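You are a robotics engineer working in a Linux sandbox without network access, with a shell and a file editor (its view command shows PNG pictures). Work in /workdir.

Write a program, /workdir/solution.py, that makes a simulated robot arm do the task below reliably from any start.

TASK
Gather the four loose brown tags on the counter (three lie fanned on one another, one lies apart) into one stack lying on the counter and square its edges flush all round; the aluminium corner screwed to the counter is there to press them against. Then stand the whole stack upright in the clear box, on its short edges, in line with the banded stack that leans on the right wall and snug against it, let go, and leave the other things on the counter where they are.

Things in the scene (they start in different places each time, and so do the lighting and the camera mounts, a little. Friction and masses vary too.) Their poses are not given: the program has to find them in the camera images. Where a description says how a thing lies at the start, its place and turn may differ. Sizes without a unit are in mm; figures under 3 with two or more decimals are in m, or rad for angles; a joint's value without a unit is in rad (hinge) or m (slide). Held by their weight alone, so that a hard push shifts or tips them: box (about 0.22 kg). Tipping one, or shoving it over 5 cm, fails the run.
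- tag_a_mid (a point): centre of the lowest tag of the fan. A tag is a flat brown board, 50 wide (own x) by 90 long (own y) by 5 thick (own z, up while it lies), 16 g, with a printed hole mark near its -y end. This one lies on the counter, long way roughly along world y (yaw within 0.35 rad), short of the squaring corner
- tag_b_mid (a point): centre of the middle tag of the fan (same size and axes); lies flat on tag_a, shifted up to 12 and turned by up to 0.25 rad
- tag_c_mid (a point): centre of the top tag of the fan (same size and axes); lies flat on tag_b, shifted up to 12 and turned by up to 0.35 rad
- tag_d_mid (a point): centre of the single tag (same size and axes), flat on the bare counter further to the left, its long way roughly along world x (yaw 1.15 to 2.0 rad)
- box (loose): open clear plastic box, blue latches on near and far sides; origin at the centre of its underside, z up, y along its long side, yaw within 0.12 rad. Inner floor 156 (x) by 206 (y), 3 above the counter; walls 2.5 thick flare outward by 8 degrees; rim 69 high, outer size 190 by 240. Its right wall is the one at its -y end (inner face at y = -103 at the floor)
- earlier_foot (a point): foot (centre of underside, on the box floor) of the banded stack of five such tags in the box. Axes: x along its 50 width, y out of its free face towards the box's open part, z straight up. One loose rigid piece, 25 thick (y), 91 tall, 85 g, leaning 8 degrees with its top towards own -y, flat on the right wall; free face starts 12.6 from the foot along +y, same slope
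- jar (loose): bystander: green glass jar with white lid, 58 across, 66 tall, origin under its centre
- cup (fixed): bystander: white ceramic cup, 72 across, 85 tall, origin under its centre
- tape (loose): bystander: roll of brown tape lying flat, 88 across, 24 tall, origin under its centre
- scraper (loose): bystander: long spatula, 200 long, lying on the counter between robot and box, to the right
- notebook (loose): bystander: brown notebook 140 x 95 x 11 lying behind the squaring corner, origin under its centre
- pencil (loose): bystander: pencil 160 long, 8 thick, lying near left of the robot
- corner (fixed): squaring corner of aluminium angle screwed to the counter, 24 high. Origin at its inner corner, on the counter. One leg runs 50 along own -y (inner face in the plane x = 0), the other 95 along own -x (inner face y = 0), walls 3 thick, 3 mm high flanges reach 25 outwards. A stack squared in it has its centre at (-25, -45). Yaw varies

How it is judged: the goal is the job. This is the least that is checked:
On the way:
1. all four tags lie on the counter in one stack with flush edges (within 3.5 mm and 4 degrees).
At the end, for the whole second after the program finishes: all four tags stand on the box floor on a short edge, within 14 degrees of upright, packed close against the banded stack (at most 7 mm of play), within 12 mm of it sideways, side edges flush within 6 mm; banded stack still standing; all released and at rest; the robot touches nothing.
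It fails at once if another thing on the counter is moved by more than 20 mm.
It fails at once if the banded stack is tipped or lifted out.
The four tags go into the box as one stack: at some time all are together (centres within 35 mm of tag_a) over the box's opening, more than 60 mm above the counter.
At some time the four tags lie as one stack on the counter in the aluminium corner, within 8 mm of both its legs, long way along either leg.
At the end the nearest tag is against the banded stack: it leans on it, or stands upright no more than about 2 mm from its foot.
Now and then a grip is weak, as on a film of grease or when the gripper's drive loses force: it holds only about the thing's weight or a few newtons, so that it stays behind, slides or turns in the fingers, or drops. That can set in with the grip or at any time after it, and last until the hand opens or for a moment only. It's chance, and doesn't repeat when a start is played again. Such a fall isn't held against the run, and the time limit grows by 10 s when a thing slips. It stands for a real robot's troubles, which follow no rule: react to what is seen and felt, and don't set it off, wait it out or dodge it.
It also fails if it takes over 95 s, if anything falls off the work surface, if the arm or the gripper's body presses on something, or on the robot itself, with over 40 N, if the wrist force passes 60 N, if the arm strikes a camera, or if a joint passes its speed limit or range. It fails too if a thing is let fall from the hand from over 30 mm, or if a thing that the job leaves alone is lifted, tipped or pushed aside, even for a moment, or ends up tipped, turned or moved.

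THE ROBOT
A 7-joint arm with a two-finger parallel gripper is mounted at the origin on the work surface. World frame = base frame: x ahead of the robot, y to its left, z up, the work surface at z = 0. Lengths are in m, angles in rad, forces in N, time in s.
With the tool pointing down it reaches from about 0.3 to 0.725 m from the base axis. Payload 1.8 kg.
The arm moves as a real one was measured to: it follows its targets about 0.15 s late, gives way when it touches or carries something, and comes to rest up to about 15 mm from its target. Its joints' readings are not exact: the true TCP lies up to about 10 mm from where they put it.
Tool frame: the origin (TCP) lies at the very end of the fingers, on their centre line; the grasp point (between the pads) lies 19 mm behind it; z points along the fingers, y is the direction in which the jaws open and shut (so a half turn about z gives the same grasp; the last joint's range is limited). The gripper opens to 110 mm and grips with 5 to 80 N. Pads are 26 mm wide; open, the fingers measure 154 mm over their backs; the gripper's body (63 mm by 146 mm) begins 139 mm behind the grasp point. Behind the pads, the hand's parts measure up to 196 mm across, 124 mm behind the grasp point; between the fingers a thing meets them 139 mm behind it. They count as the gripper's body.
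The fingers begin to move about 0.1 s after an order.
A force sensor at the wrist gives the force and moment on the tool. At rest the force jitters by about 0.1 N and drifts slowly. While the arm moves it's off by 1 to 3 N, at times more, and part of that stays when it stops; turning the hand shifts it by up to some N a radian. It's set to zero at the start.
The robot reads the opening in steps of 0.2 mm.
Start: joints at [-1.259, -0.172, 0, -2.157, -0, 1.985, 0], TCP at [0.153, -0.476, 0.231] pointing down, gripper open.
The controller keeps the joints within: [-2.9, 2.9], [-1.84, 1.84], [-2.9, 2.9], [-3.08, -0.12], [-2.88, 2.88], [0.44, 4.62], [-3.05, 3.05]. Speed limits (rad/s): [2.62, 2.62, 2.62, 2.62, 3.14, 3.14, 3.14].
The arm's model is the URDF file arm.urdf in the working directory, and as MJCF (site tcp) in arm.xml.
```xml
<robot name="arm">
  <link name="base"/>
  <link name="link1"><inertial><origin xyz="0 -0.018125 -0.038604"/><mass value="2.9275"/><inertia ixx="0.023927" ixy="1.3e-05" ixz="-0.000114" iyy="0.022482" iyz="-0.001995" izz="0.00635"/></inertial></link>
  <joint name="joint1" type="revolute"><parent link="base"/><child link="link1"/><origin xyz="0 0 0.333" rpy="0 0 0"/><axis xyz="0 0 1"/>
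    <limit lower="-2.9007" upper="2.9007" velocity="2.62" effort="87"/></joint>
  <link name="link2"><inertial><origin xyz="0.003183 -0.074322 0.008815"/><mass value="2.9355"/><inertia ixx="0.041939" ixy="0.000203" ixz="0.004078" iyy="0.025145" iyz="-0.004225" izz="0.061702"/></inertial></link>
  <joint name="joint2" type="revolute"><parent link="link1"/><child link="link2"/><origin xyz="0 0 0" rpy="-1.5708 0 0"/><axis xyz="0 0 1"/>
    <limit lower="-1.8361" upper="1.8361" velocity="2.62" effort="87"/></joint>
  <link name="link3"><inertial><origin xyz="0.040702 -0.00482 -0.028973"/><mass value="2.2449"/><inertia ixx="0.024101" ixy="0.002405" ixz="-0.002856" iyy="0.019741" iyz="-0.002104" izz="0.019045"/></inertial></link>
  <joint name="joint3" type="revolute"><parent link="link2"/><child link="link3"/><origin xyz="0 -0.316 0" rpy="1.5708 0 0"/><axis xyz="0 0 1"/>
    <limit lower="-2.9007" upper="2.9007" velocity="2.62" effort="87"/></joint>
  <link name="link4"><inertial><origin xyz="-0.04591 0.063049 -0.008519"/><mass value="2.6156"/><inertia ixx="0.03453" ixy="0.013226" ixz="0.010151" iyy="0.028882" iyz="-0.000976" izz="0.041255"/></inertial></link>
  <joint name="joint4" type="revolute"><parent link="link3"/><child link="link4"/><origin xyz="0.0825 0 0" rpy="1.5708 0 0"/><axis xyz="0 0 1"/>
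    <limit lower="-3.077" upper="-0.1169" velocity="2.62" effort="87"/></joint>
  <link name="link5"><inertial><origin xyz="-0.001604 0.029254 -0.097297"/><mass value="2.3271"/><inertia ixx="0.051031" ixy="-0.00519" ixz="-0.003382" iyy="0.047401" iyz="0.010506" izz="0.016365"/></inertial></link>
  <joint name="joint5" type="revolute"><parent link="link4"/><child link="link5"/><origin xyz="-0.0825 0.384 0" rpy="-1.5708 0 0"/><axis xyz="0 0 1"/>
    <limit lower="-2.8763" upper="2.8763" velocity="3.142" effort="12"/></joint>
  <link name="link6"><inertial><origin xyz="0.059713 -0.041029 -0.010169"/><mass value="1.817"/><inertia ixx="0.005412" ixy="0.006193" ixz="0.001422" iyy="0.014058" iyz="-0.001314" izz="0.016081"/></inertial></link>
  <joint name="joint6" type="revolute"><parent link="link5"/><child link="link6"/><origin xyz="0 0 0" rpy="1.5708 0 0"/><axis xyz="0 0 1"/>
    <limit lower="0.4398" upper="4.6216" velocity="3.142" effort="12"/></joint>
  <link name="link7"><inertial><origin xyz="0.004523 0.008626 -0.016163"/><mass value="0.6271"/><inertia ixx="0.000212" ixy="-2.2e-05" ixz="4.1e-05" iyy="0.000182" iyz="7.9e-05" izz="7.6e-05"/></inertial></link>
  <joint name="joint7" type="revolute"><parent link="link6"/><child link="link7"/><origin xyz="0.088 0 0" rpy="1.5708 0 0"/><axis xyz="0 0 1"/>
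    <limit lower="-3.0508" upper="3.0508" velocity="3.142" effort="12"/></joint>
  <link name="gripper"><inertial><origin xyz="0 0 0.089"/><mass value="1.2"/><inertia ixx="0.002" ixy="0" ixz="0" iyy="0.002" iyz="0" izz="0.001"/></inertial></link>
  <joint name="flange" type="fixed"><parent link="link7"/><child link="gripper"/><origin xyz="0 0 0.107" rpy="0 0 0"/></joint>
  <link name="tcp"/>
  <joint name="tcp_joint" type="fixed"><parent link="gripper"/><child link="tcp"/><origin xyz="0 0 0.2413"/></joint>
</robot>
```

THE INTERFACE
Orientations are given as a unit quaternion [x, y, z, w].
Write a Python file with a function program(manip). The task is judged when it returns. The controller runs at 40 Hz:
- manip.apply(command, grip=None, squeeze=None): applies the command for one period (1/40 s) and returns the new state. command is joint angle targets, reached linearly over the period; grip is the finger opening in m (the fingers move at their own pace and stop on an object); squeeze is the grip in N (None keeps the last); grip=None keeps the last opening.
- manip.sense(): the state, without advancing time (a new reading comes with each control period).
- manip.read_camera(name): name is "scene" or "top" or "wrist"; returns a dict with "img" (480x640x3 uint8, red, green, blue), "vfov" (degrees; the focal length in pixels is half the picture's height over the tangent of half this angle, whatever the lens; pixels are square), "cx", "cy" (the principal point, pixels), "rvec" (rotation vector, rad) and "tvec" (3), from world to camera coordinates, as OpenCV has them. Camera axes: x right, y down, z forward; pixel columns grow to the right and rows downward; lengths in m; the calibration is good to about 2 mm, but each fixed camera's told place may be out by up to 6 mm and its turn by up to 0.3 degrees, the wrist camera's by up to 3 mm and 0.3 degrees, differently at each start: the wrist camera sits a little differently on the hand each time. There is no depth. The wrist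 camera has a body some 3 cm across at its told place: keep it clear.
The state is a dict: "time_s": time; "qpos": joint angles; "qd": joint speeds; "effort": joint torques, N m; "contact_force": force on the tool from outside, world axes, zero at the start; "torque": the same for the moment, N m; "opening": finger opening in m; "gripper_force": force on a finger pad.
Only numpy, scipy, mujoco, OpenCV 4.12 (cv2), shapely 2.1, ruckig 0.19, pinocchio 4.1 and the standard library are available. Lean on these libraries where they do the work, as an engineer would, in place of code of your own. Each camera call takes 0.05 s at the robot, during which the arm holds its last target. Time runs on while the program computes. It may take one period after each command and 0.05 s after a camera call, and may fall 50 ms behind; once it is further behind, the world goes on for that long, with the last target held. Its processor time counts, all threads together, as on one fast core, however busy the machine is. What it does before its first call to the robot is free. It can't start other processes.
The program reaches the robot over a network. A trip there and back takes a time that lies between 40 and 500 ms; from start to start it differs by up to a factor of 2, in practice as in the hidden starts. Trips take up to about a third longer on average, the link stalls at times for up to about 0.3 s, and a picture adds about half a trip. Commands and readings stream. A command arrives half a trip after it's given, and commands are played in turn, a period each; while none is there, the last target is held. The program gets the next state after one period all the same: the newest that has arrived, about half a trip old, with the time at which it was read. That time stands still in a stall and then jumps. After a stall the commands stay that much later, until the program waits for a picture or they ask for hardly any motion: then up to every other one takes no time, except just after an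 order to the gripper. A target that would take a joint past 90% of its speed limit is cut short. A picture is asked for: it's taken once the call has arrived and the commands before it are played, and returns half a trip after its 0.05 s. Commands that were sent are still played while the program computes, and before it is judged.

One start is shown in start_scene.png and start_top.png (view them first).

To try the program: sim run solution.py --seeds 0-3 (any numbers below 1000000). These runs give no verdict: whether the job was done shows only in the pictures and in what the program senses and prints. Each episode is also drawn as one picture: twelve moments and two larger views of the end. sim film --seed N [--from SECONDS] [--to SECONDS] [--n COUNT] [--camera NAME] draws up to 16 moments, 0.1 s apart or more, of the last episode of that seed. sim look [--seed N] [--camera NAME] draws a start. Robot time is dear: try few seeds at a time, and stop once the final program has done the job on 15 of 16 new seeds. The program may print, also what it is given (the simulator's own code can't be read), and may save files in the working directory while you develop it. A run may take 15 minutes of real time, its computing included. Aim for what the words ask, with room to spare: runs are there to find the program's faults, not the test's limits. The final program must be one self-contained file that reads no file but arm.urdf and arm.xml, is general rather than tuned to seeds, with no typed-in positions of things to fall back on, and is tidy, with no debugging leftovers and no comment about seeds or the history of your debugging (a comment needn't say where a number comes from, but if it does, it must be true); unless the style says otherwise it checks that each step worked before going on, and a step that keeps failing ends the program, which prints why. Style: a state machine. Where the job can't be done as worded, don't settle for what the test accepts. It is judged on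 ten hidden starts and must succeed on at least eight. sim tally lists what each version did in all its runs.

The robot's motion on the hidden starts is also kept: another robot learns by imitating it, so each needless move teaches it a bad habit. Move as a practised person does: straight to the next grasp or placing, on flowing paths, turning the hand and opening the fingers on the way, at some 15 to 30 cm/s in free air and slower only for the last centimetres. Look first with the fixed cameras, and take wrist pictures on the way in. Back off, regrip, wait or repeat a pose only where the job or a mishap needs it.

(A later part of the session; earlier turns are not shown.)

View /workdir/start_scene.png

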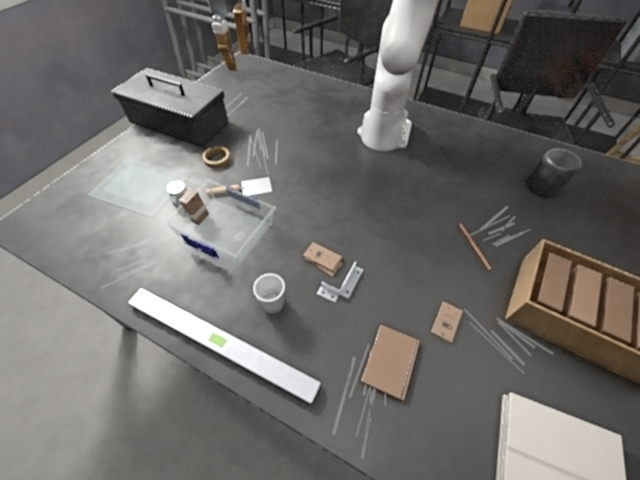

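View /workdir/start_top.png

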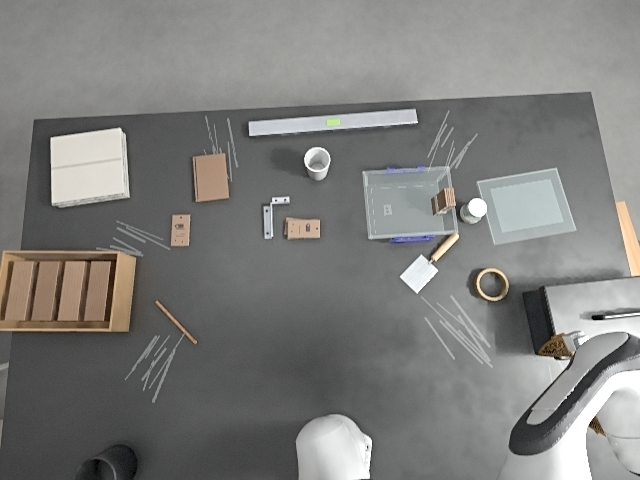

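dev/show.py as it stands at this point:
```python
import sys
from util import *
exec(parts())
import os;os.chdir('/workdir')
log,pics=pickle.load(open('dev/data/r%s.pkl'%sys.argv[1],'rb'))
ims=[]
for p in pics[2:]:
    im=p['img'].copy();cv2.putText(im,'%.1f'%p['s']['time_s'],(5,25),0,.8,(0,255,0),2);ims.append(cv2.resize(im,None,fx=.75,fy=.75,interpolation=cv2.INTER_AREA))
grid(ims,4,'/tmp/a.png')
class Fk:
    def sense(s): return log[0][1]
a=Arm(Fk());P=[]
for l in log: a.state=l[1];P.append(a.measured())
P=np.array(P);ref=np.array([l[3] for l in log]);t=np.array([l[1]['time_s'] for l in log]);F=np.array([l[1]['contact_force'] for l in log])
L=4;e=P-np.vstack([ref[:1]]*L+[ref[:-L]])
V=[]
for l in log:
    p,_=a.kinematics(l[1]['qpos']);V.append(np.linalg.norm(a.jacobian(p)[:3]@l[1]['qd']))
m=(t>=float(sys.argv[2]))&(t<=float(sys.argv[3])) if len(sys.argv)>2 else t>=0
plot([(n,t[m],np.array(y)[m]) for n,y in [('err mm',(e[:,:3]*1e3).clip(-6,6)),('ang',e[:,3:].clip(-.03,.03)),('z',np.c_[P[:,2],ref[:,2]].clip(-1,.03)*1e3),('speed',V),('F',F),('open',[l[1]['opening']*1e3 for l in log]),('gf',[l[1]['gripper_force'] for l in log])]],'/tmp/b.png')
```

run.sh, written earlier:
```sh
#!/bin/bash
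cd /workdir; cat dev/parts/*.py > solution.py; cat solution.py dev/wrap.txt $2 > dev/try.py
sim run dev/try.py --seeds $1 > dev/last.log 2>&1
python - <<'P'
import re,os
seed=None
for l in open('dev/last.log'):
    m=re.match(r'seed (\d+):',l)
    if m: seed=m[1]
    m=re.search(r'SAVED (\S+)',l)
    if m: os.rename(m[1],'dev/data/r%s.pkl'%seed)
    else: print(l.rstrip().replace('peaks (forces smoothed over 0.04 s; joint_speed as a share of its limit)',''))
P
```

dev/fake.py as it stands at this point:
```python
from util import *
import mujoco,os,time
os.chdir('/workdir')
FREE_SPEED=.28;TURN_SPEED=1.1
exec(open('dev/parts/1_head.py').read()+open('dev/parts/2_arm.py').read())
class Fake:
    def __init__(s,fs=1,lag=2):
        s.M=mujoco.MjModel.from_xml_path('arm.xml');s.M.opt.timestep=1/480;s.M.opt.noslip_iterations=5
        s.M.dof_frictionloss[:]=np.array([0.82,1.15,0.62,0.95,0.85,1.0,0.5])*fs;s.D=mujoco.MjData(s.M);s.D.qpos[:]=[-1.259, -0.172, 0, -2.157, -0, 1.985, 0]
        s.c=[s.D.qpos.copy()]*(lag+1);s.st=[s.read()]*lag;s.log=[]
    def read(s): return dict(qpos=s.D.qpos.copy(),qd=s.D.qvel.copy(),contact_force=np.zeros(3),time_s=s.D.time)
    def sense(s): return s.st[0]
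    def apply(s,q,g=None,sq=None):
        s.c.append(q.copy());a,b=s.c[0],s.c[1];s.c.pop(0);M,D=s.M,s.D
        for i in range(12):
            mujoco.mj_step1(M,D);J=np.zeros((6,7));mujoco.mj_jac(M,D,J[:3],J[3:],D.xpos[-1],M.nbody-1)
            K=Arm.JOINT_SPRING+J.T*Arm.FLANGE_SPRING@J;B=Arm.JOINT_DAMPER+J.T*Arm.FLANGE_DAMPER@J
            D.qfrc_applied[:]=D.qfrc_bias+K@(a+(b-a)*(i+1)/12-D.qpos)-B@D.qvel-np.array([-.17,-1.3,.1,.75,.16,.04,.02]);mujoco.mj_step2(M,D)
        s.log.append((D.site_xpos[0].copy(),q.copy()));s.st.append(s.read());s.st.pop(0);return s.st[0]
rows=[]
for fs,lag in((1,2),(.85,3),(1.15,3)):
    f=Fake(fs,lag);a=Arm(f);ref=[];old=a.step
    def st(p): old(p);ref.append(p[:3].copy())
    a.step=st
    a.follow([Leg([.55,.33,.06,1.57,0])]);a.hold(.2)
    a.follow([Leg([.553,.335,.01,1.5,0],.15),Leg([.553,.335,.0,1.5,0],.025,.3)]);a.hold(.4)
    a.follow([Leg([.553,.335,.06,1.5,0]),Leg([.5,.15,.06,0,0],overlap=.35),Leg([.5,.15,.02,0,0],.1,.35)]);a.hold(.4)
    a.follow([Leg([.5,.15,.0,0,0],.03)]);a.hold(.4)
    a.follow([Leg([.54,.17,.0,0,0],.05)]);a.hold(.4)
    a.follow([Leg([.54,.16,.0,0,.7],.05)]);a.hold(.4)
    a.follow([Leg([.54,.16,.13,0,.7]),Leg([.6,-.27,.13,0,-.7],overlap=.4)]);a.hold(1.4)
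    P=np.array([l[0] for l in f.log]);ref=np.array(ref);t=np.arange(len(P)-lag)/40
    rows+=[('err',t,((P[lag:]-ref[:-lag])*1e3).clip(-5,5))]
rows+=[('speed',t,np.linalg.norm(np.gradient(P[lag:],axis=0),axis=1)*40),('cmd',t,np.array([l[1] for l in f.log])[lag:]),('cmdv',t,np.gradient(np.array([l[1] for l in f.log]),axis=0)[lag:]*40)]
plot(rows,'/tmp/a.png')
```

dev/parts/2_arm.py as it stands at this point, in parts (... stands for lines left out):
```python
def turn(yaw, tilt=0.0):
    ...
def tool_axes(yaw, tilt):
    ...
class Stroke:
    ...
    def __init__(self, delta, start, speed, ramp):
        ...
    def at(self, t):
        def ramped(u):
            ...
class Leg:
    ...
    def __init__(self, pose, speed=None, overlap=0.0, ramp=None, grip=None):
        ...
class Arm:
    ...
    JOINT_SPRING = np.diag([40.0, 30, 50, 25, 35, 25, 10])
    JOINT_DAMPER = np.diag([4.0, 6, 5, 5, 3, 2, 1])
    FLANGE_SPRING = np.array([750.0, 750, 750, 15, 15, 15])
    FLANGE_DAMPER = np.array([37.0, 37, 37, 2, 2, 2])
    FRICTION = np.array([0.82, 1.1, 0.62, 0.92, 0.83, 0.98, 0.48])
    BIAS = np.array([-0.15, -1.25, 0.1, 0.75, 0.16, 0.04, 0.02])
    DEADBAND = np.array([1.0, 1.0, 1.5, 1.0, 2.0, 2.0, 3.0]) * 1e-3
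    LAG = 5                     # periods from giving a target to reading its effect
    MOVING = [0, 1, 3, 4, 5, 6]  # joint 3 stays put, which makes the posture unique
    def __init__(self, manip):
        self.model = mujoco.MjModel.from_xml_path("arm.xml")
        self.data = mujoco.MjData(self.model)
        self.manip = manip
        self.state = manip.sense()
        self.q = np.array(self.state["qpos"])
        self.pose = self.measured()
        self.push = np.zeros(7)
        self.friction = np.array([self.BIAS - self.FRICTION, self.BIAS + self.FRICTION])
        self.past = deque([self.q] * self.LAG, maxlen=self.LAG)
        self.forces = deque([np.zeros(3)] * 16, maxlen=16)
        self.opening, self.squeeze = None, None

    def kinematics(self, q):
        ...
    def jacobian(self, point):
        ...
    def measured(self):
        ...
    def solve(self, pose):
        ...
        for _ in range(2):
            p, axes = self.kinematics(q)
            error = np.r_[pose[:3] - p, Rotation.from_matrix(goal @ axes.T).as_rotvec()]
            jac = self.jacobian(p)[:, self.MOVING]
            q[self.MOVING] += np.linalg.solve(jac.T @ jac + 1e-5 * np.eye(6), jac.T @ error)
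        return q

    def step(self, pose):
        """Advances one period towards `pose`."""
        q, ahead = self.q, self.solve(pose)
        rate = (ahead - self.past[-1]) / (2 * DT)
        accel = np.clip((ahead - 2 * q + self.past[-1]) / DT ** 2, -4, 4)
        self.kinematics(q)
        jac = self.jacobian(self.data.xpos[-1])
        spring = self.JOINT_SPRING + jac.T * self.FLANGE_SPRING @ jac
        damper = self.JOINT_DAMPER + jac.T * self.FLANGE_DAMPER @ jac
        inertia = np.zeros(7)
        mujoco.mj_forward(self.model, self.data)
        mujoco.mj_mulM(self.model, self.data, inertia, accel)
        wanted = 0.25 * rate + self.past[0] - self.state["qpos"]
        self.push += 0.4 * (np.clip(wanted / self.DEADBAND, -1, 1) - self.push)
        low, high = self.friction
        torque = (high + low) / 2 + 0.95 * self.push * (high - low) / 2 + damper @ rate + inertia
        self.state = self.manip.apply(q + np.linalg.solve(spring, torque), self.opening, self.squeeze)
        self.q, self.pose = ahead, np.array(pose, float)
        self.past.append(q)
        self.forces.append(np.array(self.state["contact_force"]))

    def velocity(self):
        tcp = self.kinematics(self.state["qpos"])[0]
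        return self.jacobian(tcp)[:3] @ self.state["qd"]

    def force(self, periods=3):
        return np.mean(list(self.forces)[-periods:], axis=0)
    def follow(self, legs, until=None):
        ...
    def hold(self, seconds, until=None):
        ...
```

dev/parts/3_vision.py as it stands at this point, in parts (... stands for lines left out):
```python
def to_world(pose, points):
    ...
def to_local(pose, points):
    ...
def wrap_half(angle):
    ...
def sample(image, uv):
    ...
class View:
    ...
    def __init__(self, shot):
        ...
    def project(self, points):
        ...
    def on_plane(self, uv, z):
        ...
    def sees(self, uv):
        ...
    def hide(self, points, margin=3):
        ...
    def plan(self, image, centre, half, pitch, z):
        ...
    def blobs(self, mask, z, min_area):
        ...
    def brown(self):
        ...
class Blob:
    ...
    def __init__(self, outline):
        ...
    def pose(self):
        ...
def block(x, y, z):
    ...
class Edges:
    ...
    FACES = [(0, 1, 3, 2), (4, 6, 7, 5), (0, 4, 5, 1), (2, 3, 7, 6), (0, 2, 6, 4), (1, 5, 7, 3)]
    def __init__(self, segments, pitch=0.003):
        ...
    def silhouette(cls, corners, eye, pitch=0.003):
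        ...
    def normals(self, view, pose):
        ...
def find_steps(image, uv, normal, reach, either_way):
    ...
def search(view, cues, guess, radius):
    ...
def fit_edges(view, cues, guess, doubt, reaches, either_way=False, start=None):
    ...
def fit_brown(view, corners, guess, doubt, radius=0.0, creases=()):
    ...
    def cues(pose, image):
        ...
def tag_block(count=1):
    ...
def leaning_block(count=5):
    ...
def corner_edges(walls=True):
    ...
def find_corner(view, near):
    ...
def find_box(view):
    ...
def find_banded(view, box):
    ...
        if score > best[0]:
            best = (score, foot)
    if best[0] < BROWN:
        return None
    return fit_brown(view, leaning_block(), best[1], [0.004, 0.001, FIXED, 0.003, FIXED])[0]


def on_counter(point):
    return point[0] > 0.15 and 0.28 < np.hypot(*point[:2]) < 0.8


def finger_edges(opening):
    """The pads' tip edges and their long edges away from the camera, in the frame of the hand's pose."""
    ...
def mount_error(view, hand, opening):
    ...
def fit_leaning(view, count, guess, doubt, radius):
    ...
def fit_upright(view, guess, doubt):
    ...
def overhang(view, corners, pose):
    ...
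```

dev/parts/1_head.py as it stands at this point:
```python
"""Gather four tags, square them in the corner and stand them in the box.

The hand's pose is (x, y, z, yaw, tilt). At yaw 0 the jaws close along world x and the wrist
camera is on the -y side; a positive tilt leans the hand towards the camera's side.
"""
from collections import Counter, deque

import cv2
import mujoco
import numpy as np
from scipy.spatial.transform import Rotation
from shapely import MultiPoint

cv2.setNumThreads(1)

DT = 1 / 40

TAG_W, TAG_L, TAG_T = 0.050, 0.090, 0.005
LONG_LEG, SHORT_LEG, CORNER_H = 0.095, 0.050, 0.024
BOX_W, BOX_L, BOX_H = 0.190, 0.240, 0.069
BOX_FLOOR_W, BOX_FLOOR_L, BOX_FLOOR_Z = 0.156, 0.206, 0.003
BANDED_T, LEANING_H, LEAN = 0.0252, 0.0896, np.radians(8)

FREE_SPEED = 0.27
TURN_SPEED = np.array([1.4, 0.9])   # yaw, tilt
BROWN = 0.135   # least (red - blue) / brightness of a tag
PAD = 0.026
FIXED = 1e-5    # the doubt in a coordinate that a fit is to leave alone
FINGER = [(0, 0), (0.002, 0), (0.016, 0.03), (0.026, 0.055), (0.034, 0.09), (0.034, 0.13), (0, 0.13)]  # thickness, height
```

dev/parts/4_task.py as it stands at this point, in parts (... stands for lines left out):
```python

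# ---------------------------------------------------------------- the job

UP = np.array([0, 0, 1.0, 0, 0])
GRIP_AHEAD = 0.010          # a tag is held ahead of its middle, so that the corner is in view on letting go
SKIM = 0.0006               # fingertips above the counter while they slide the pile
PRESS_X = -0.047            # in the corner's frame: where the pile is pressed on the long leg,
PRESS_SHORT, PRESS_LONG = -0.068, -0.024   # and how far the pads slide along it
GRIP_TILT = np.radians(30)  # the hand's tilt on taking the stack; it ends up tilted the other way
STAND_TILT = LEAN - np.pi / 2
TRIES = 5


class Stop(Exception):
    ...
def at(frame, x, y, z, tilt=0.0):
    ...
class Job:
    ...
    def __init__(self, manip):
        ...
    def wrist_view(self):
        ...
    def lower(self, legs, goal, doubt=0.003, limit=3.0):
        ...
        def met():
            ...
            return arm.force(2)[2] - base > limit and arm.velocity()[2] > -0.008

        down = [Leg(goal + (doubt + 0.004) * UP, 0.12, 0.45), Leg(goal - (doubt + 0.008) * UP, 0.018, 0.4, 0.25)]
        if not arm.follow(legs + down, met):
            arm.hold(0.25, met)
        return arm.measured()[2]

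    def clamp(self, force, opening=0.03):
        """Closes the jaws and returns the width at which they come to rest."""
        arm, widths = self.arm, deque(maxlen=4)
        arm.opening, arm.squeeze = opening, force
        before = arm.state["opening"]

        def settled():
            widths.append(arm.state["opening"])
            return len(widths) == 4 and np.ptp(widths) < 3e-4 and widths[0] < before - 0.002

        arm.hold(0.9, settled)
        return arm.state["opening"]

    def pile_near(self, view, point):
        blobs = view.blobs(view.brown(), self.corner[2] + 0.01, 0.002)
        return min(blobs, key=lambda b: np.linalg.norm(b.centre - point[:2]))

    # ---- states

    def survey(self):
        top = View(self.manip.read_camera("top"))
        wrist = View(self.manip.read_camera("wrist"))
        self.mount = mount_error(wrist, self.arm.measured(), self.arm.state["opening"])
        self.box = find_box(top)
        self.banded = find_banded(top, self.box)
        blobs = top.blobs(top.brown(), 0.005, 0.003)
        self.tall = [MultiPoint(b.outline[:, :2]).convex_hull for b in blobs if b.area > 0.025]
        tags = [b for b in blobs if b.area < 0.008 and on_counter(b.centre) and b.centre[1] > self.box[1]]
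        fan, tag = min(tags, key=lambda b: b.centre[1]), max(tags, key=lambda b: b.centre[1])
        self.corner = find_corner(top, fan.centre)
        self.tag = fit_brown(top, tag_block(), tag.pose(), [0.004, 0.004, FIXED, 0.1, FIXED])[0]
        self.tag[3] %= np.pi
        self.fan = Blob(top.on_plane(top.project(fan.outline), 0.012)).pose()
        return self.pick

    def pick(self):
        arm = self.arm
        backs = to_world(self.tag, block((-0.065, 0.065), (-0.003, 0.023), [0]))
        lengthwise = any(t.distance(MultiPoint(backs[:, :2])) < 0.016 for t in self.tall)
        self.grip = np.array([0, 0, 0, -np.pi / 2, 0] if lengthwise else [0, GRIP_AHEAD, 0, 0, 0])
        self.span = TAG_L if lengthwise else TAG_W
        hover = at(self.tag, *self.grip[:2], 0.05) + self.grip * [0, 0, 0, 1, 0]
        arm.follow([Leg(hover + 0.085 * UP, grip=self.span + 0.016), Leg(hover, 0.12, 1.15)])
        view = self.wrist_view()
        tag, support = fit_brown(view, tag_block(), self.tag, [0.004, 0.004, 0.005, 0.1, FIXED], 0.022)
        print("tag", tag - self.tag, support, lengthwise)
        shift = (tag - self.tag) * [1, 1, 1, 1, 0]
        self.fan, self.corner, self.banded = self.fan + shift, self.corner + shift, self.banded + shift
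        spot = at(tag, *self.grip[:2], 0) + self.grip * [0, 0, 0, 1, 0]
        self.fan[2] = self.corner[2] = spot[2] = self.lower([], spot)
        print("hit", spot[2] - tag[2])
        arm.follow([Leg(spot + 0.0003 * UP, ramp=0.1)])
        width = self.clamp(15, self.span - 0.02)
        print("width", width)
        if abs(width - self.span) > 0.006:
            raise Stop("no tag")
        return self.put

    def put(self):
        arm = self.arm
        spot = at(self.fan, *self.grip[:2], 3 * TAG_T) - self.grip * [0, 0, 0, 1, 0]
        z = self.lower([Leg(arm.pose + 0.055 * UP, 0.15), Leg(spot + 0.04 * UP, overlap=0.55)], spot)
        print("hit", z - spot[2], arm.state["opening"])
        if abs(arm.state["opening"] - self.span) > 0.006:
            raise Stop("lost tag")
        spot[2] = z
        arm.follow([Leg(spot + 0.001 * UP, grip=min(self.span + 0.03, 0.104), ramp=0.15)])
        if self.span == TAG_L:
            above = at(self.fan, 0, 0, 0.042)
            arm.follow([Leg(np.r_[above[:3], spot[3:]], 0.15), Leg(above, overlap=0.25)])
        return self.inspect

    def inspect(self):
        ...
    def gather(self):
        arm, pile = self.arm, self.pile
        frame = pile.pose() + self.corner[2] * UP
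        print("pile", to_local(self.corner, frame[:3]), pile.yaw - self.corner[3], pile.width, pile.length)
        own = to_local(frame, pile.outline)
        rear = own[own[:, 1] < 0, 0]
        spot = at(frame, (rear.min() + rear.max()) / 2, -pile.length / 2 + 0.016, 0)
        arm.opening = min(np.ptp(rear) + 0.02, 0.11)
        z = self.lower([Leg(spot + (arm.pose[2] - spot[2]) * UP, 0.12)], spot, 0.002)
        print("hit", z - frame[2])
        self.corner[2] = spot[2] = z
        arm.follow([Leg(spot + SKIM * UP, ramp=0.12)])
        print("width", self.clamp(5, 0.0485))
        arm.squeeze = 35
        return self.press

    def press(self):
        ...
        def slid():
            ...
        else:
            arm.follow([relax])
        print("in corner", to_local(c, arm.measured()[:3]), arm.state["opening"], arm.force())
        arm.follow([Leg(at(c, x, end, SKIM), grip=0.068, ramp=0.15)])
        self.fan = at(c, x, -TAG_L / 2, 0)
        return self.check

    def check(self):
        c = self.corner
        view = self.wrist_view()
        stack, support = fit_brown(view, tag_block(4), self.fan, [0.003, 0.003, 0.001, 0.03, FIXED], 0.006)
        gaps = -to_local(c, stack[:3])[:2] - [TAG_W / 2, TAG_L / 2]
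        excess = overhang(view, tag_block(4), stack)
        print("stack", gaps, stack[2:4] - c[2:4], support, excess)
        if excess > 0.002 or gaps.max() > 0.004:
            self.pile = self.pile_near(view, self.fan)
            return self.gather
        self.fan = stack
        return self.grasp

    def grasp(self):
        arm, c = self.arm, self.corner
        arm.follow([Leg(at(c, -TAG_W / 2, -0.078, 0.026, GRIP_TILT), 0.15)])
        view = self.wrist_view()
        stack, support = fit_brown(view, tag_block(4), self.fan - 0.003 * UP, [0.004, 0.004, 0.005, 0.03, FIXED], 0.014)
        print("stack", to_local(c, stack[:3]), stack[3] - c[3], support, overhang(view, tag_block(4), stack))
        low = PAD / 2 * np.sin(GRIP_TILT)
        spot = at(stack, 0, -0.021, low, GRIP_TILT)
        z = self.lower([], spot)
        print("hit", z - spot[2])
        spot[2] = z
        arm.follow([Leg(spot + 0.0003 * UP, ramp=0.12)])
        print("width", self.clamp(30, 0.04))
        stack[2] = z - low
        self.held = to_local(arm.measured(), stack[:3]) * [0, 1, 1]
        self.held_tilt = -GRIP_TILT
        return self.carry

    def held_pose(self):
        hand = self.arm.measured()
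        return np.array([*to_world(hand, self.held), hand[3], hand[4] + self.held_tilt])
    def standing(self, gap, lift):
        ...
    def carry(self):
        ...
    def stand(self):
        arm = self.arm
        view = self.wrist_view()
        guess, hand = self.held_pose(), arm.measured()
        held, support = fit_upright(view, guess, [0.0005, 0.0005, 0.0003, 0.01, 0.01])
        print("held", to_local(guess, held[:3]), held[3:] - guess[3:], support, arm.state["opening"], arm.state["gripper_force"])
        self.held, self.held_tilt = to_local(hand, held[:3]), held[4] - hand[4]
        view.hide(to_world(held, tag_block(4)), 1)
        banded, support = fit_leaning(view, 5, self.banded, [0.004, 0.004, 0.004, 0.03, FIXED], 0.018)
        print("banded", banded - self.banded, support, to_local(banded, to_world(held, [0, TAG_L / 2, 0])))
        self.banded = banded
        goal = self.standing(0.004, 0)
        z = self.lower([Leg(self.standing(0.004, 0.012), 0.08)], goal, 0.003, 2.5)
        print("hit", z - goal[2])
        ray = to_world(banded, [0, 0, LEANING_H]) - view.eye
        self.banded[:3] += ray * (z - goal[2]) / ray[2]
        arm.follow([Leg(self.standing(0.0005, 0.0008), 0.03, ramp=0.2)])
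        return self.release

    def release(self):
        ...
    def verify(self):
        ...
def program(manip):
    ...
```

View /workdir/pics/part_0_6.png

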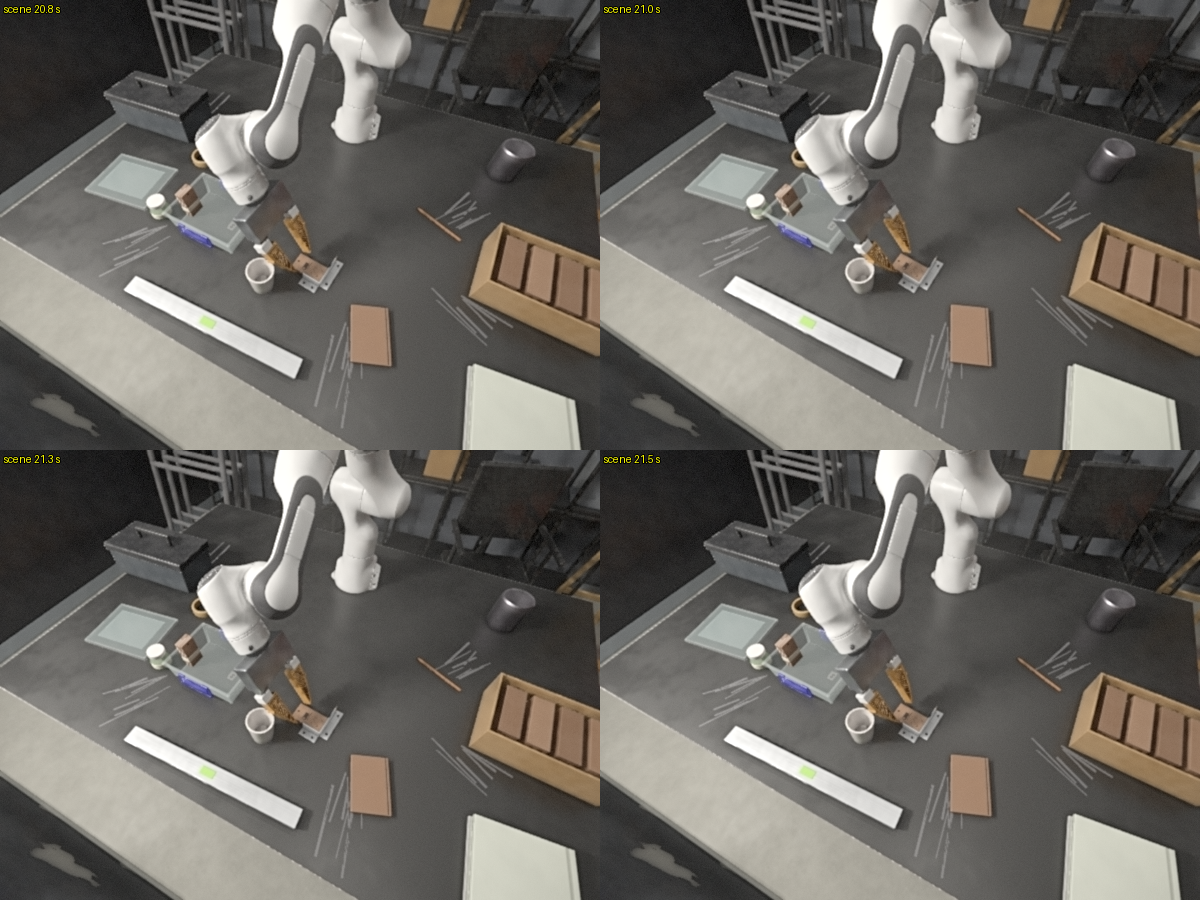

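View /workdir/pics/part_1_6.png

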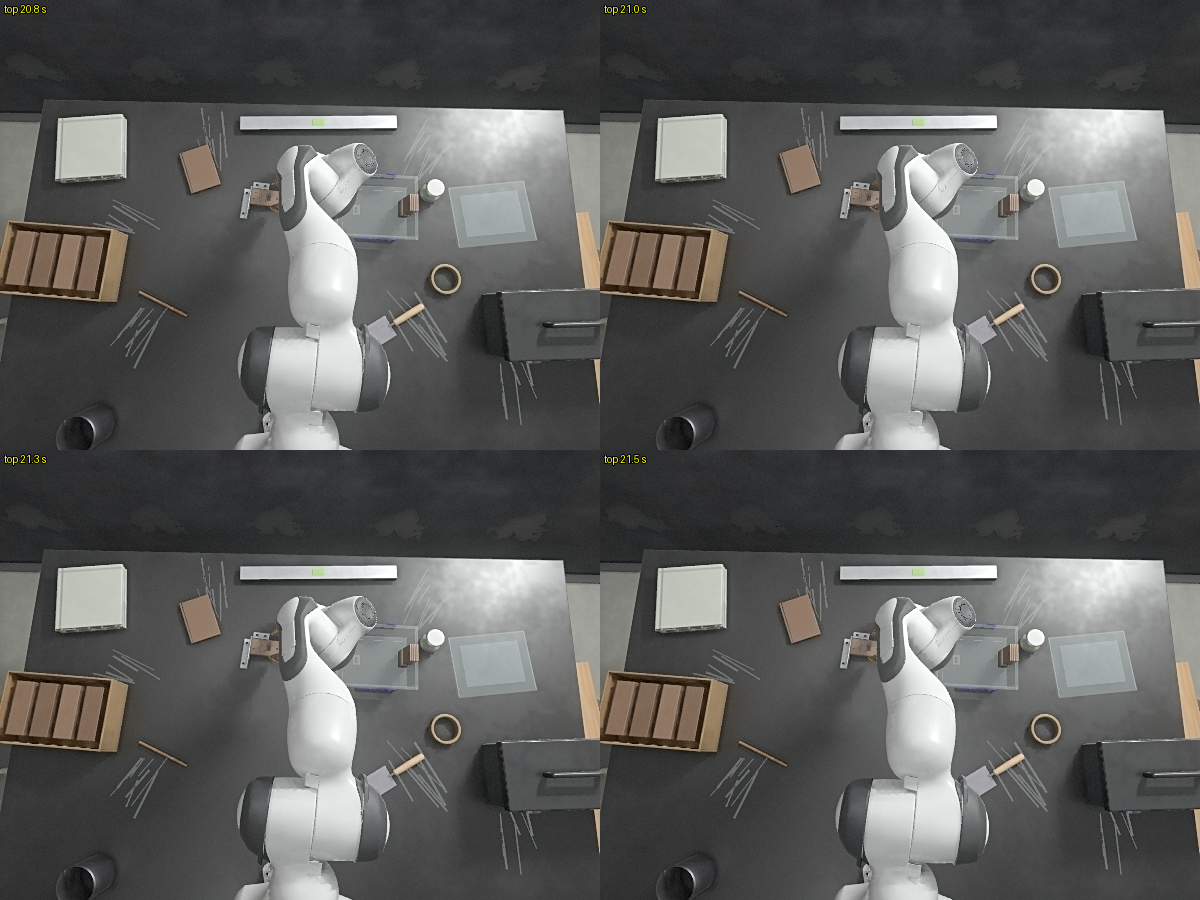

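```bash
cd /workdir/dev; python - <<'E'
p='parts/2_arm.py';s=open(p).read()
a=s.index("    def step(self");b=s.index("    def velocity")
s=s[:a]+'''    def servo(self, q):
        """The servo's stiffness and damping at a posture."""
        self.kinematics(q)
        jac = self.jacobian(self.data.xpos[-1])
        return (self.JOINT_SPRING + jac.T * self.FLANGE_SPRING @ jac,
                self.JOINT_DAMPER + jac.T * self.FLANGE_DAMPER @ jac)

    def step(self, pose, blocked=False):
        """Advances one period towards `pose`. A `blocked` hand is not expected to move with it."""
        q, ahead = self.q, self.solve(pose)
        rate, inertia = np.zeros(7), np.zeros(7)
        spring, damper = self.servo(q)
        if not blocked:
            rate = (ahead - self.past[-1]) / (2 * DT)
            accel = np.clip((ahead - 2 * q + self.past[-1]) / DT ** 2, -4, 4)
            mujoco.mj_forward(self.model, self.data)
            mujoco.mj_mulM(self.model, self.data, inertia, accel)
        wanted = 0.25 * rate + self.past[0] - self.state["qpos"]
        self.push += 0.4 * (np.clip(wanted / self.DEADBAND, -1, 1) - self.push)
        torque = self.BIAS + 0.95 * self.FRICTION * self.push + damper @ rate + inertia
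        self.state = self.manip.apply(q + np.linalg.solve(spring, torque), self.opening, self.squeeze)
        self.q, self.pose = ahead, np.array(pose, float)
        self.past.append(q)
        self.forces.append(np.array(self.state["contact_force"]))

    def give(self, force):
        """How far a force on the fingertips moves them off their target."""
        jac = self.jacobian(self.kinematics(self.q)[0])[:3]
        return jac @ np.linalg.solve(self.servo(self.q)[0], jac.T @ force)

    def unload(self, pose, seconds=0.15):
        """Takes the target back to `pose`, where the hand already is, so that it stops pressing."""
        origin, count = self.pose, round(seconds / DT)
        for i in range(count + 1):
            self.step(origin + (pose - origin) * min((i + 1) / count, 1), blocked=True)

'''+s[b:]
s=s.replace("        self.friction = np.array([self.BIAS - self.FRICTION, self.BIAS + self.FRICTION])\n","")
open(p,'w').write(s)

p='parts/3_vision.py';s=open(p).read()
s=s.replace('''def on_counter(''','''def find_cup(view, near):
    """The centre of the cup's white rim, if it is near the given point."""
    pitch = 0.002
    plan, grid = view.plan(view.light, near, 0.24, pitch, CUP_H)
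    radius = np.hypot(*np.mgrid[-22:23, -22:23]) * pitch
    ring = (np.abs(radius - CUP_R + 0.003) < 0.003) * 1.0 - (np.abs(radius - CUP_R - 0.004) < 0.003)
    _, score, _, (col, row) = cv2.minMaxLoc(cv2.matchTemplate(plan, ring.astype(np.float32), cv2.TM_CCOEFF_NORMED))
    return grid[row + 22, col + 22] if score > 0.4 else None


def on_counter(''')
open(p,'w').write(s)
p='parts/1_head.py';s=open(p).read()
s=s.replace("(0.034, 0.09), (0.034, 0.13)","(0.035, 0.072), (0.035, 0.13)")
s+="CUP_R, CUP_H = 0.036, 0.085\n"
open(p,'w').write(s)

p='parts/4_task.py';s=open(p).read()
a=s.index("    def clamp(");b=s.index("    def pile_near")
s=s[:a]+'''    def clamp(self, spot, force, opening):
        """Stops pressing on the counter and closes the jaws."""
        arm = self.arm
        travel = arm.state["opening"] - opening
        arm.opening, arm.squeeze = opening, force
        arm.unload(spot)
        arm.hold(0.05 + travel / JAW_SPEED)

    def clear_of_cup(self, hand, opening):
        """Whether the fingers' backs miss the cup."""
        if self.cup is None:
            return True
        heights = np.arange(0, 0.13, 0.005)
        backs = opening / 2 + np.interp(heights, *np.transpose(FINGER[1:-1])[::-1])
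        points = to_world(hand, [(x, y, z) for x, z in zip(backs, heights) for y in (-PAD / 2, 0, PAD / 2)])
        low = to_local(self.corner, points[points[:, 2] < CUP_H + 0.008])
        return np.linalg.norm((low - self.cup)[:, :2], axis=1).min() > CUP_R + 0.005

'''+s[b:]
s=s.replace('''        self.tag = fit_brown(top''','''        cup = find_cup(top, to_world(self.corner, [0.08, -0.12, 0]))
        self.cup = None if cup is None else to_local(self.corner, cup)
        print("cup", self.cup)
        self.tag = fit_brown(top''')
a=s.index("        arm.follow([Leg(spot + 0.0003 * UP, ramp=0.1)])");b=s.index("        return self.put")
s=s[:a]+"        self.clamp(spot + 0.0003 * UP, 15, self.span - 0.02)\n"+s[b:]
s=s.replace('''        arm.follow([Leg(spot + 0.001 * UP, grip=min(self.span + 0.03, 0.104), ramp=0.15)])
''','''        arm.opening = min(self.span + 0.03, 0.104)
        arm.unload(spot + 0.001 * UP)
''')
s=s.replace("np.ptp(rear) + 0.02,","np.ptp(rear) + 0.014,")
a=s.index("        arm.follow([Leg(spot + SKIM * UP, ramp=0.12)])");b=s.index("    def check(")
s=s[:a]+'''        self.clamp(spot + SKIM * UP, 5, 0.0485)
        arm.squeeze = 35
        arm.hold(0.05)
        return self.press

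    def press(self):
        arm, c = self.arm, self.corner
        touch = -(self.pile.length - 0.016)
        start, idle = to_local(c, arm.pose[:3]), arm.force(2)
        x = max(PRESS_X, start[0])
        while x > -0.07 and not self.clear_of_cup(at(c, x, touch - 0.008, 0), TAG_W):
            x -= 0.003
        forward = np.r_[turn(c[3])[:, 1], 0, 0]

        def target_y():
            return to_local(c, arm.pose[:3])[1]

        arm.follow([Leg(at(c, x, max(touch - 0.008, start[1]), SKIM), 0.08),
                    Leg(at(c, x, touch + 0.03, SKIM), PRESS_SPEED, 0.3, 0.3)],
                   lambda: target_y() > touch + 0.002 and to_local(c, arm.pose[:3])[0] > x - 1e-4)
        print("carried", arm.state["opening"], arm.state["gripper_force"], arm.force(), x)
        all_held = arm.state["opening"] < 0.0497
        end = PRESS_SHORT if all_held or x > PRESS_X else PRESS_LONG
        arm.squeeze = 5
        for _ in range(round(3.5 / DT)):
            load = arm.force(4) - idle
            left = end - target_y() - arm.give(load) @ forward[:3]
            if load @ forward[:3] < -18 or left < 0.001 and to_local(c, arm.measured()[:3])[1] > end - 0.004:
                break
            arm.step(arm.pose + forward * np.clip(7 * left + 0.004, 0, PRESS_SPEED) * DT)
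        print("pressed", to_local(c, arm.measured()[:3]), arm.state["opening"], arm.force())
        if end == PRESS_SHORT:
            arm.unload(at(c, x, end + 0.003, SKIM))
            x = -TAG_W / 2
            arm.follow([Leg(at(c, x + 0.004, end + 0.003, SKIM), 0.05, ramp=0.2)])
        print("in corner", to_local(c, arm.measured()[:3]), arm.state["opening"], arm.force())
        arm.opening = 0.066
        arm.unload(at(c, x, end, SKIM))
        self.fan = at(c, x, -TAG_L / 2, 0)
        return self.check

'''+s[b:]
s=s.replace('''        self.fan = stack
        return self.grasp

    def grasp(self):
        arm, c = self.arm, self.corner
        arm.follow([Leg(at(c, -TAG_W / 2, -0.078, 0.026, GRIP_TILT), 0.15)])''','''        self.fan = stack
        return self.grasp if self.room_to_grasp(0) else self.sidestep

    def room_to_grasp(self, shift):
        return all(self.clear_of_cup(at(self.fan, shift, y, z, GRIP_TILT), 0.066) for y, z in ((-0.021, 0.006), HOVER))

    def sidestep(self):
        """Draws the stack along the long leg, to where the tilted hand has room beside the cup."""
        arm = self.arm
        shift = next((s for s in np.arange(-0.01, -0.08, -0.003) if self.room_to_grasp(s)), None)
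        if shift is None:
            raise Stop("the cup leaves no room for the hand")
        print("sidestep", shift)
        move = np.r_[turn(self.corner[3]) @ [shift, -0.001, 0], 0, 0]
        self.clamp(arm.pose, 15, 0.048)
        arm.follow([Leg(arm.pose + move, 0.08)])
        arm.opening = 0.066
        arm.hold(0.15)
        self.fan = self.fan + move
        return self.grasp

    def grasp(self):
        arm, c = self.arm, self.corner
        arm.follow([Leg(at(self.fan, 0, *HOVER, GRIP_TILT), 0.15)])''')
a=s.index("        arm.follow([Leg(spot + 0.0003 * UP, ramp=0.12)])");b=s.index("        self.held_tilt = -GRIP_TILT")
s=s[:a]+'''        self.clamp(spot + 0.001 * UP, 30, 0.04)
        self.held = to_local(arm.pose, stack[:3]) * [0, 1, 1]
'''+s[b:]
s=s.replace("[0.0005, 0.0005, 0.0003, 0.01, 0.01]","[0.0005, 0.001, 0.001, 0.01, 0.01]")
s=s.replace('''        arm.follow([Leg(self.standing(0.0005, 0.0008), 0.03, ramp=0.2)])''','''        goal[2] = z
        arm.unload(goal, 0.1)
        arm.follow([Leg(self.standing(0.0003, 0.0008), 0.03, ramp=0.15)])''')
s=s.replace("PRESS_SHORT, PRESS_LONG = -0.068","PRESS_SPEED = 0.04\nJAW_SPEED = 0.35\nHOVER = (-0.031, 0.027)\nPRESS_SHORT, PRESS_LONG = -0.069")
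open(p,'w').write(s)
E
sed -i 's/def _step(self,pose): _ref\[0\]=np.array(pose);_st(self,pose)/def _step(self,pose,blocked=False): _ref[0]=np.array(pose);_st(self,pose,blocked)/' wrap.txt
./run.sh 6,18,10,8; python show.py 18
```

View /tmp/b.png

```text
seed 6: ran (31.91 s, 0.12 s of it while the program computed)
  : {'wrist_N': 9.73, 'joint_speed': 0.43}
  printed:
      0.0 cup [ 0.079  -0.1302  0.085 ]
      4.8 tag [ 0.012  -0.0005  0.0024  0.0141 -0.    ] 1.0 False
      6.2 hit -0.00046340281414330043
      9.2 hit -0.0002186619006825513 0.047596
      9.4 corner [-0.0074 -0.0017  0.0001  0.009   0.    ] 0.9545454545454546
      9.4 pile [-0.0596 -0.099   0.    ] 0.16630611300112147 0.06614503296416896 0.10605008681441952
     10.6 hit -0.0004089717761051651
     11.9 carried 0.0489 15.020860857025582 [ 0.0998 -0.7658  0.5468] -0.047
     12.6 pressed [-0.0481 -0.0723  0.0006] 0.051671 [-0.1681 -0.0264  0.6036]
     13.5 in corner [-0.0335 -0.0671  0.0007] 0.049715 [-1.3099 -0.7379  0.2336]
     13.7 stack [-0.0009  0.002 ] [ 0.0019 -0.0161] 0.8076923076923077 0.002261158450558395
     13.7 pile [-0.0255 -0.0436  0.    ] 0.0059671563385226695 0.05476250508127822 0.1044464990886134
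     14.9 hit -0.00037452242317270734
     15.2 carried 0.068297 3.4135105210589245 [-0.9112  0.1167  6.8425] -0.025083307198299133
     16.4 pressed [-0.0275 -0.0714  0.0008] 0.049552 [-1.7072 -9.5408  1.6975]
     17.0 in corner [-0.026  -0.064   0.0009] 0.049552 [-1.1149 -0.1067  1.344 ]
     17.2 stack [-0.0012  0.0054] [ 0.001  -0.0037] 0.9519230769230769 0.000646051445688392
     17.2 pile [-0.0242 -0.0475  0.    ] -0.0032206676222025915 0.05423249413828901 0.0995822493227708
     18.4 hit -9.499890165351466e-05
     18.7 carried 0.050856 6.717777476715128 [-5.0306 -1.0829  7.2083] -0.02454769563426599
     19.7 pressed [-0.0265 -0.0665  0.0007] 0.049552 [-1.4159 -9.2719  2.0563]
     20.1 in corner [-0.0248 -0.0653  0.0009] 0.049552 [-0.7617  1.408   1.4126]
     20.5 stack [-0.0012  0.003 ] [ 0.0009 -0.0013] 0.9134615384615384 0.0009048291341355056
     20.5 sidestep -0.01
     22.7 stack [-0.0331 -0.0537 -0.0016] -0.0019732939571848462 0.875 0.0005141765837347307
     24.0 hit -0.004676333158145649
     27.5 held [-0.0006  0.0022 -0.001 ] [ 0.0208 -0.0197] 0.956140350877193 0.047596 29.950565372338453
     27.5 banded [-0.0058 -0.0013 -0.0019  0.0106  0.    ] 0.8873239436619719 [0.0056 0.0413 0.0153]
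     28.8 hit 4.102448749991605e-05
     30.4 end [ 0.0017  0.0031 -0.0002  0.0018  0.0016 -0.0004] 0.01647116333641456 0.9767441860465116 0.631578947368421 [-0.0001 -0.0011 -0.0002  0.0096  0.    ]
seed 18: ran (24.4 s, 0.06 s of it while the program computed)
  : {'wrist_N': 10.79, 'joint_speed': 0.49}
  printed:
      0.0 cup [ 0.0443 -0.1276  0.085 ]
      4.1 tag [ 0.0056 -0.002   0.0011  0.014  -0.    ] 1.0 False
      5.5 hit -0.0002728422333960767
      8.3 hit 0.000338607672309435 0.047596
      8.5 corner [-0.0019 -0.002  -0.0001  0.0114  0.    ] 0.8888888888888888
      8.5 pile [-0.0731 -0.076   0.    ] 0.2696422542754838 0.0627750171592189 0.10597661710569052
      9.7 hit 0.0005490906541084035
     10.9 carried 0.0489 16.91212339358863 [ 0.516  -0.2948  0.0141] -0.05600000000000001
     11.7 pressed [-0.0588 -0.0727  0.0009] 0.049552 [-1.0962 -7.0765  1.4964]
     12.8 in corner [-0.0279 -0.0667  0.0009] 0.049552 [-0.2937 -0.2801 -0.7451]
     13.1 stack [0.0007 0.0028] [ 0.0003 -0.01  ] 0.8942307692307693 0.00045527851264838976
     13.1 sidestep -0.04000000000000001
     15.7 stack [-0.0666 -0.0528 -0.003 ] -0.0023473917198737343 0.8269230769230769 0.0005165590196614328
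     16.8 hit -0.0016549703263005477
     20.3 held [-0.0004  0.0016  0.0001] [ 0.0132 -0.0141] 0.7280701754385965 0.047922 29.925975352234673
     20.3 banded [ 0.0012 -0.0066 -0.0017  0.0057  0.    ] 0.9333333333333333 [-0.002   0.0475  0.016 ]
     21.3 hit 0.001312619442517468
     22.9 end [-0.0008 -0.0005  0.0001 -0.0008  0.      0.0001] -0.005774290546063219 0.9147286821705426 0.78125 [ 0.0002 -0.0008 -0.001  -0.0045 -0.    ]
seed 10: ran (28.29 s, 0.12 s of it while the program computed)
  : {'wrist_N': 10.52, 'joint_speed': 0.37}
  printed:
      0.0 cup [ 0.0602 -0.1666  0.085 ]
      4.6 tag [ 0.0069 -0.0005  0.0017  0.0187 -0.    ] 1.0 False
      6.2 hit -0.0004983139000079287
      9.3 hit 0.0006293385450870242 0.047596
      9.5 corner [-0.0035 -0.0016  0.0002  0.0118  0.    ] 0.9193548387096774
      9.5 pile [-0.0662 -0.0886  0.    ] 0.11118589514136332 0.06667037453809666 0.10668017683600171
     10.8 hit 0.0003631273500729502
     11.9 carried 0.0489 17.682923720567487 [-0.1391 -0.2574 -0.1478] -0.047
     12.9 pressed [-0.0489 -0.0686  0.0007] 0.049552 [ 0.4952 -8.6395  0.7104]
     13.8 in corner [-0.0329 -0.0676  0.0008] 0.049552 [-0.7404 -0.6277 -0.3133]
     14.1 stack [0.0004 0.0054] [ 0.0003 -0.0083] 0.8557692307692307 0.0
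     14.1 pile [-0.0256 -0.0478  0.    ] -0.014470006313904965 0.05315663248982572 0.10037710646202165
     15.1 hit 0.0001946887042167944
     15.5 carried 0.051508 5.725311375717865 [-3.944  -1.6519  5.912 ] -0.026109556823022816
     16.3 pressed [-0.0279 -0.0707  0.0005] 0.049552 [-0.4194 -9.3539  1.5651]
     16.9 in corner [-0.025  -0.0665  0.0006] 0.049552 [-2.6     0.4505  2.3694]
     17.1 stack [0.0005 0.0031] [-0.0006  0.0088] 0.9038461538461539 0.0
     17.1 sidestep -0.01
     19.2 stack [-0.034  -0.0515 -0.0032] 0.0015550313769354118 0.8461538461538461 0.0005240369248067121
     20.4 hit -0.0022834806077688683
     23.9 held [-0.0005  0.0014  0.0002] [ 0.0185 -0.018 ] 0.7142857142857143 0.047922 29.946272762262396
     23.9 banded [ 0.0011 -0.0038 -0.0029  0.0093  0.    ] 0.875 [-0.0016  0.0448  0.0174]
     25.0 hit 0.0023288519747391018
     26.6 end [ 0.0009  0.0005 -0.      0.0009  0.0004 -0.    ] 0.001818130375601312 0.9689922480620154 0.90625 [-0.0001 -0.0013 -0.0017  0.011  -0.    ]
seed 8: ran (24.27 s, 0.06 s of it while the program computed)
  : {'wrist_N': 12.06, 'joint_speed': 0.49}
  printed:
      0.0 cup [ 0.1809 -0.1616  0.085 ]
      4.5 tag [ 0.0054  0.0005  0.0011  0.0139 -0.    ] 1.0 False
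      5.9 hit 0.000273462043824439
      8.6 hit -1.9924954259495364e-05 0.047596
      8.8 corner [-0.0035  0.0001  0.0004  0.0105  0.    ] 0.9661016949152542
      8.8 pile [-0.0778 -0.0905  0.    ] 0.1719878185316227 0.06231412285229265 0.10617042611666191
     10.1 hit -0.0004603839299931621
     11.3 carried 0.0489 19.064165966701694 [-0.6854  0.4428  1.8171] -0.047
     12.6 pressed [-0.0493 -0.0725  0.0009] 0.049552 [-0.4046 -7.3854  0.7935]
     13.5 in corner [-0.0363 -0.0673  0.0009] 0.049552 [-1.0576  0.4842  0.9827]
     13.7 stack [-0.0002  0.0014] [ 0.0002 -0.0066] 0.875 0.0009149719636455297
     15.2 stack [-0.0278 -0.05   -0.0025] -0.010639377588612733 0.7596153846153846 0.0005177073594771834
     16.4 hit -0.0018917485294329397
     19.9 held [-0.0005  0.0022 -0.0012] [ 0.0095 -0.0166] 0.9912280701754386 0.047922 29.94171633107996
     19.9 banded [-0.     -0.     -0.0026  0.0115  0.    ] 0.9420289855072463 [0.0002 0.04   0.0163]
     21.1 hit -0.00013063624800473128
     22.8 end [ 0.0013  0.002  -0.      0.0013  0.0017 -0.0001] 0.002773126918859216 0.9844961240310077 0.6666666666666666 [ 0.0003 -0.0008  0.0006  0.0039  0.    ]
seed 6 drawn, picture: /workdir/pics/film_41_6.png
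seed 8 drawn, picture: /workdir/pics/film_41_8.png
seed 10 drawn, picture: /workdir/pics/film_41_10.png
seed 18 drawn, picture: /workdir/pics/film_41_18.png
4 run
```

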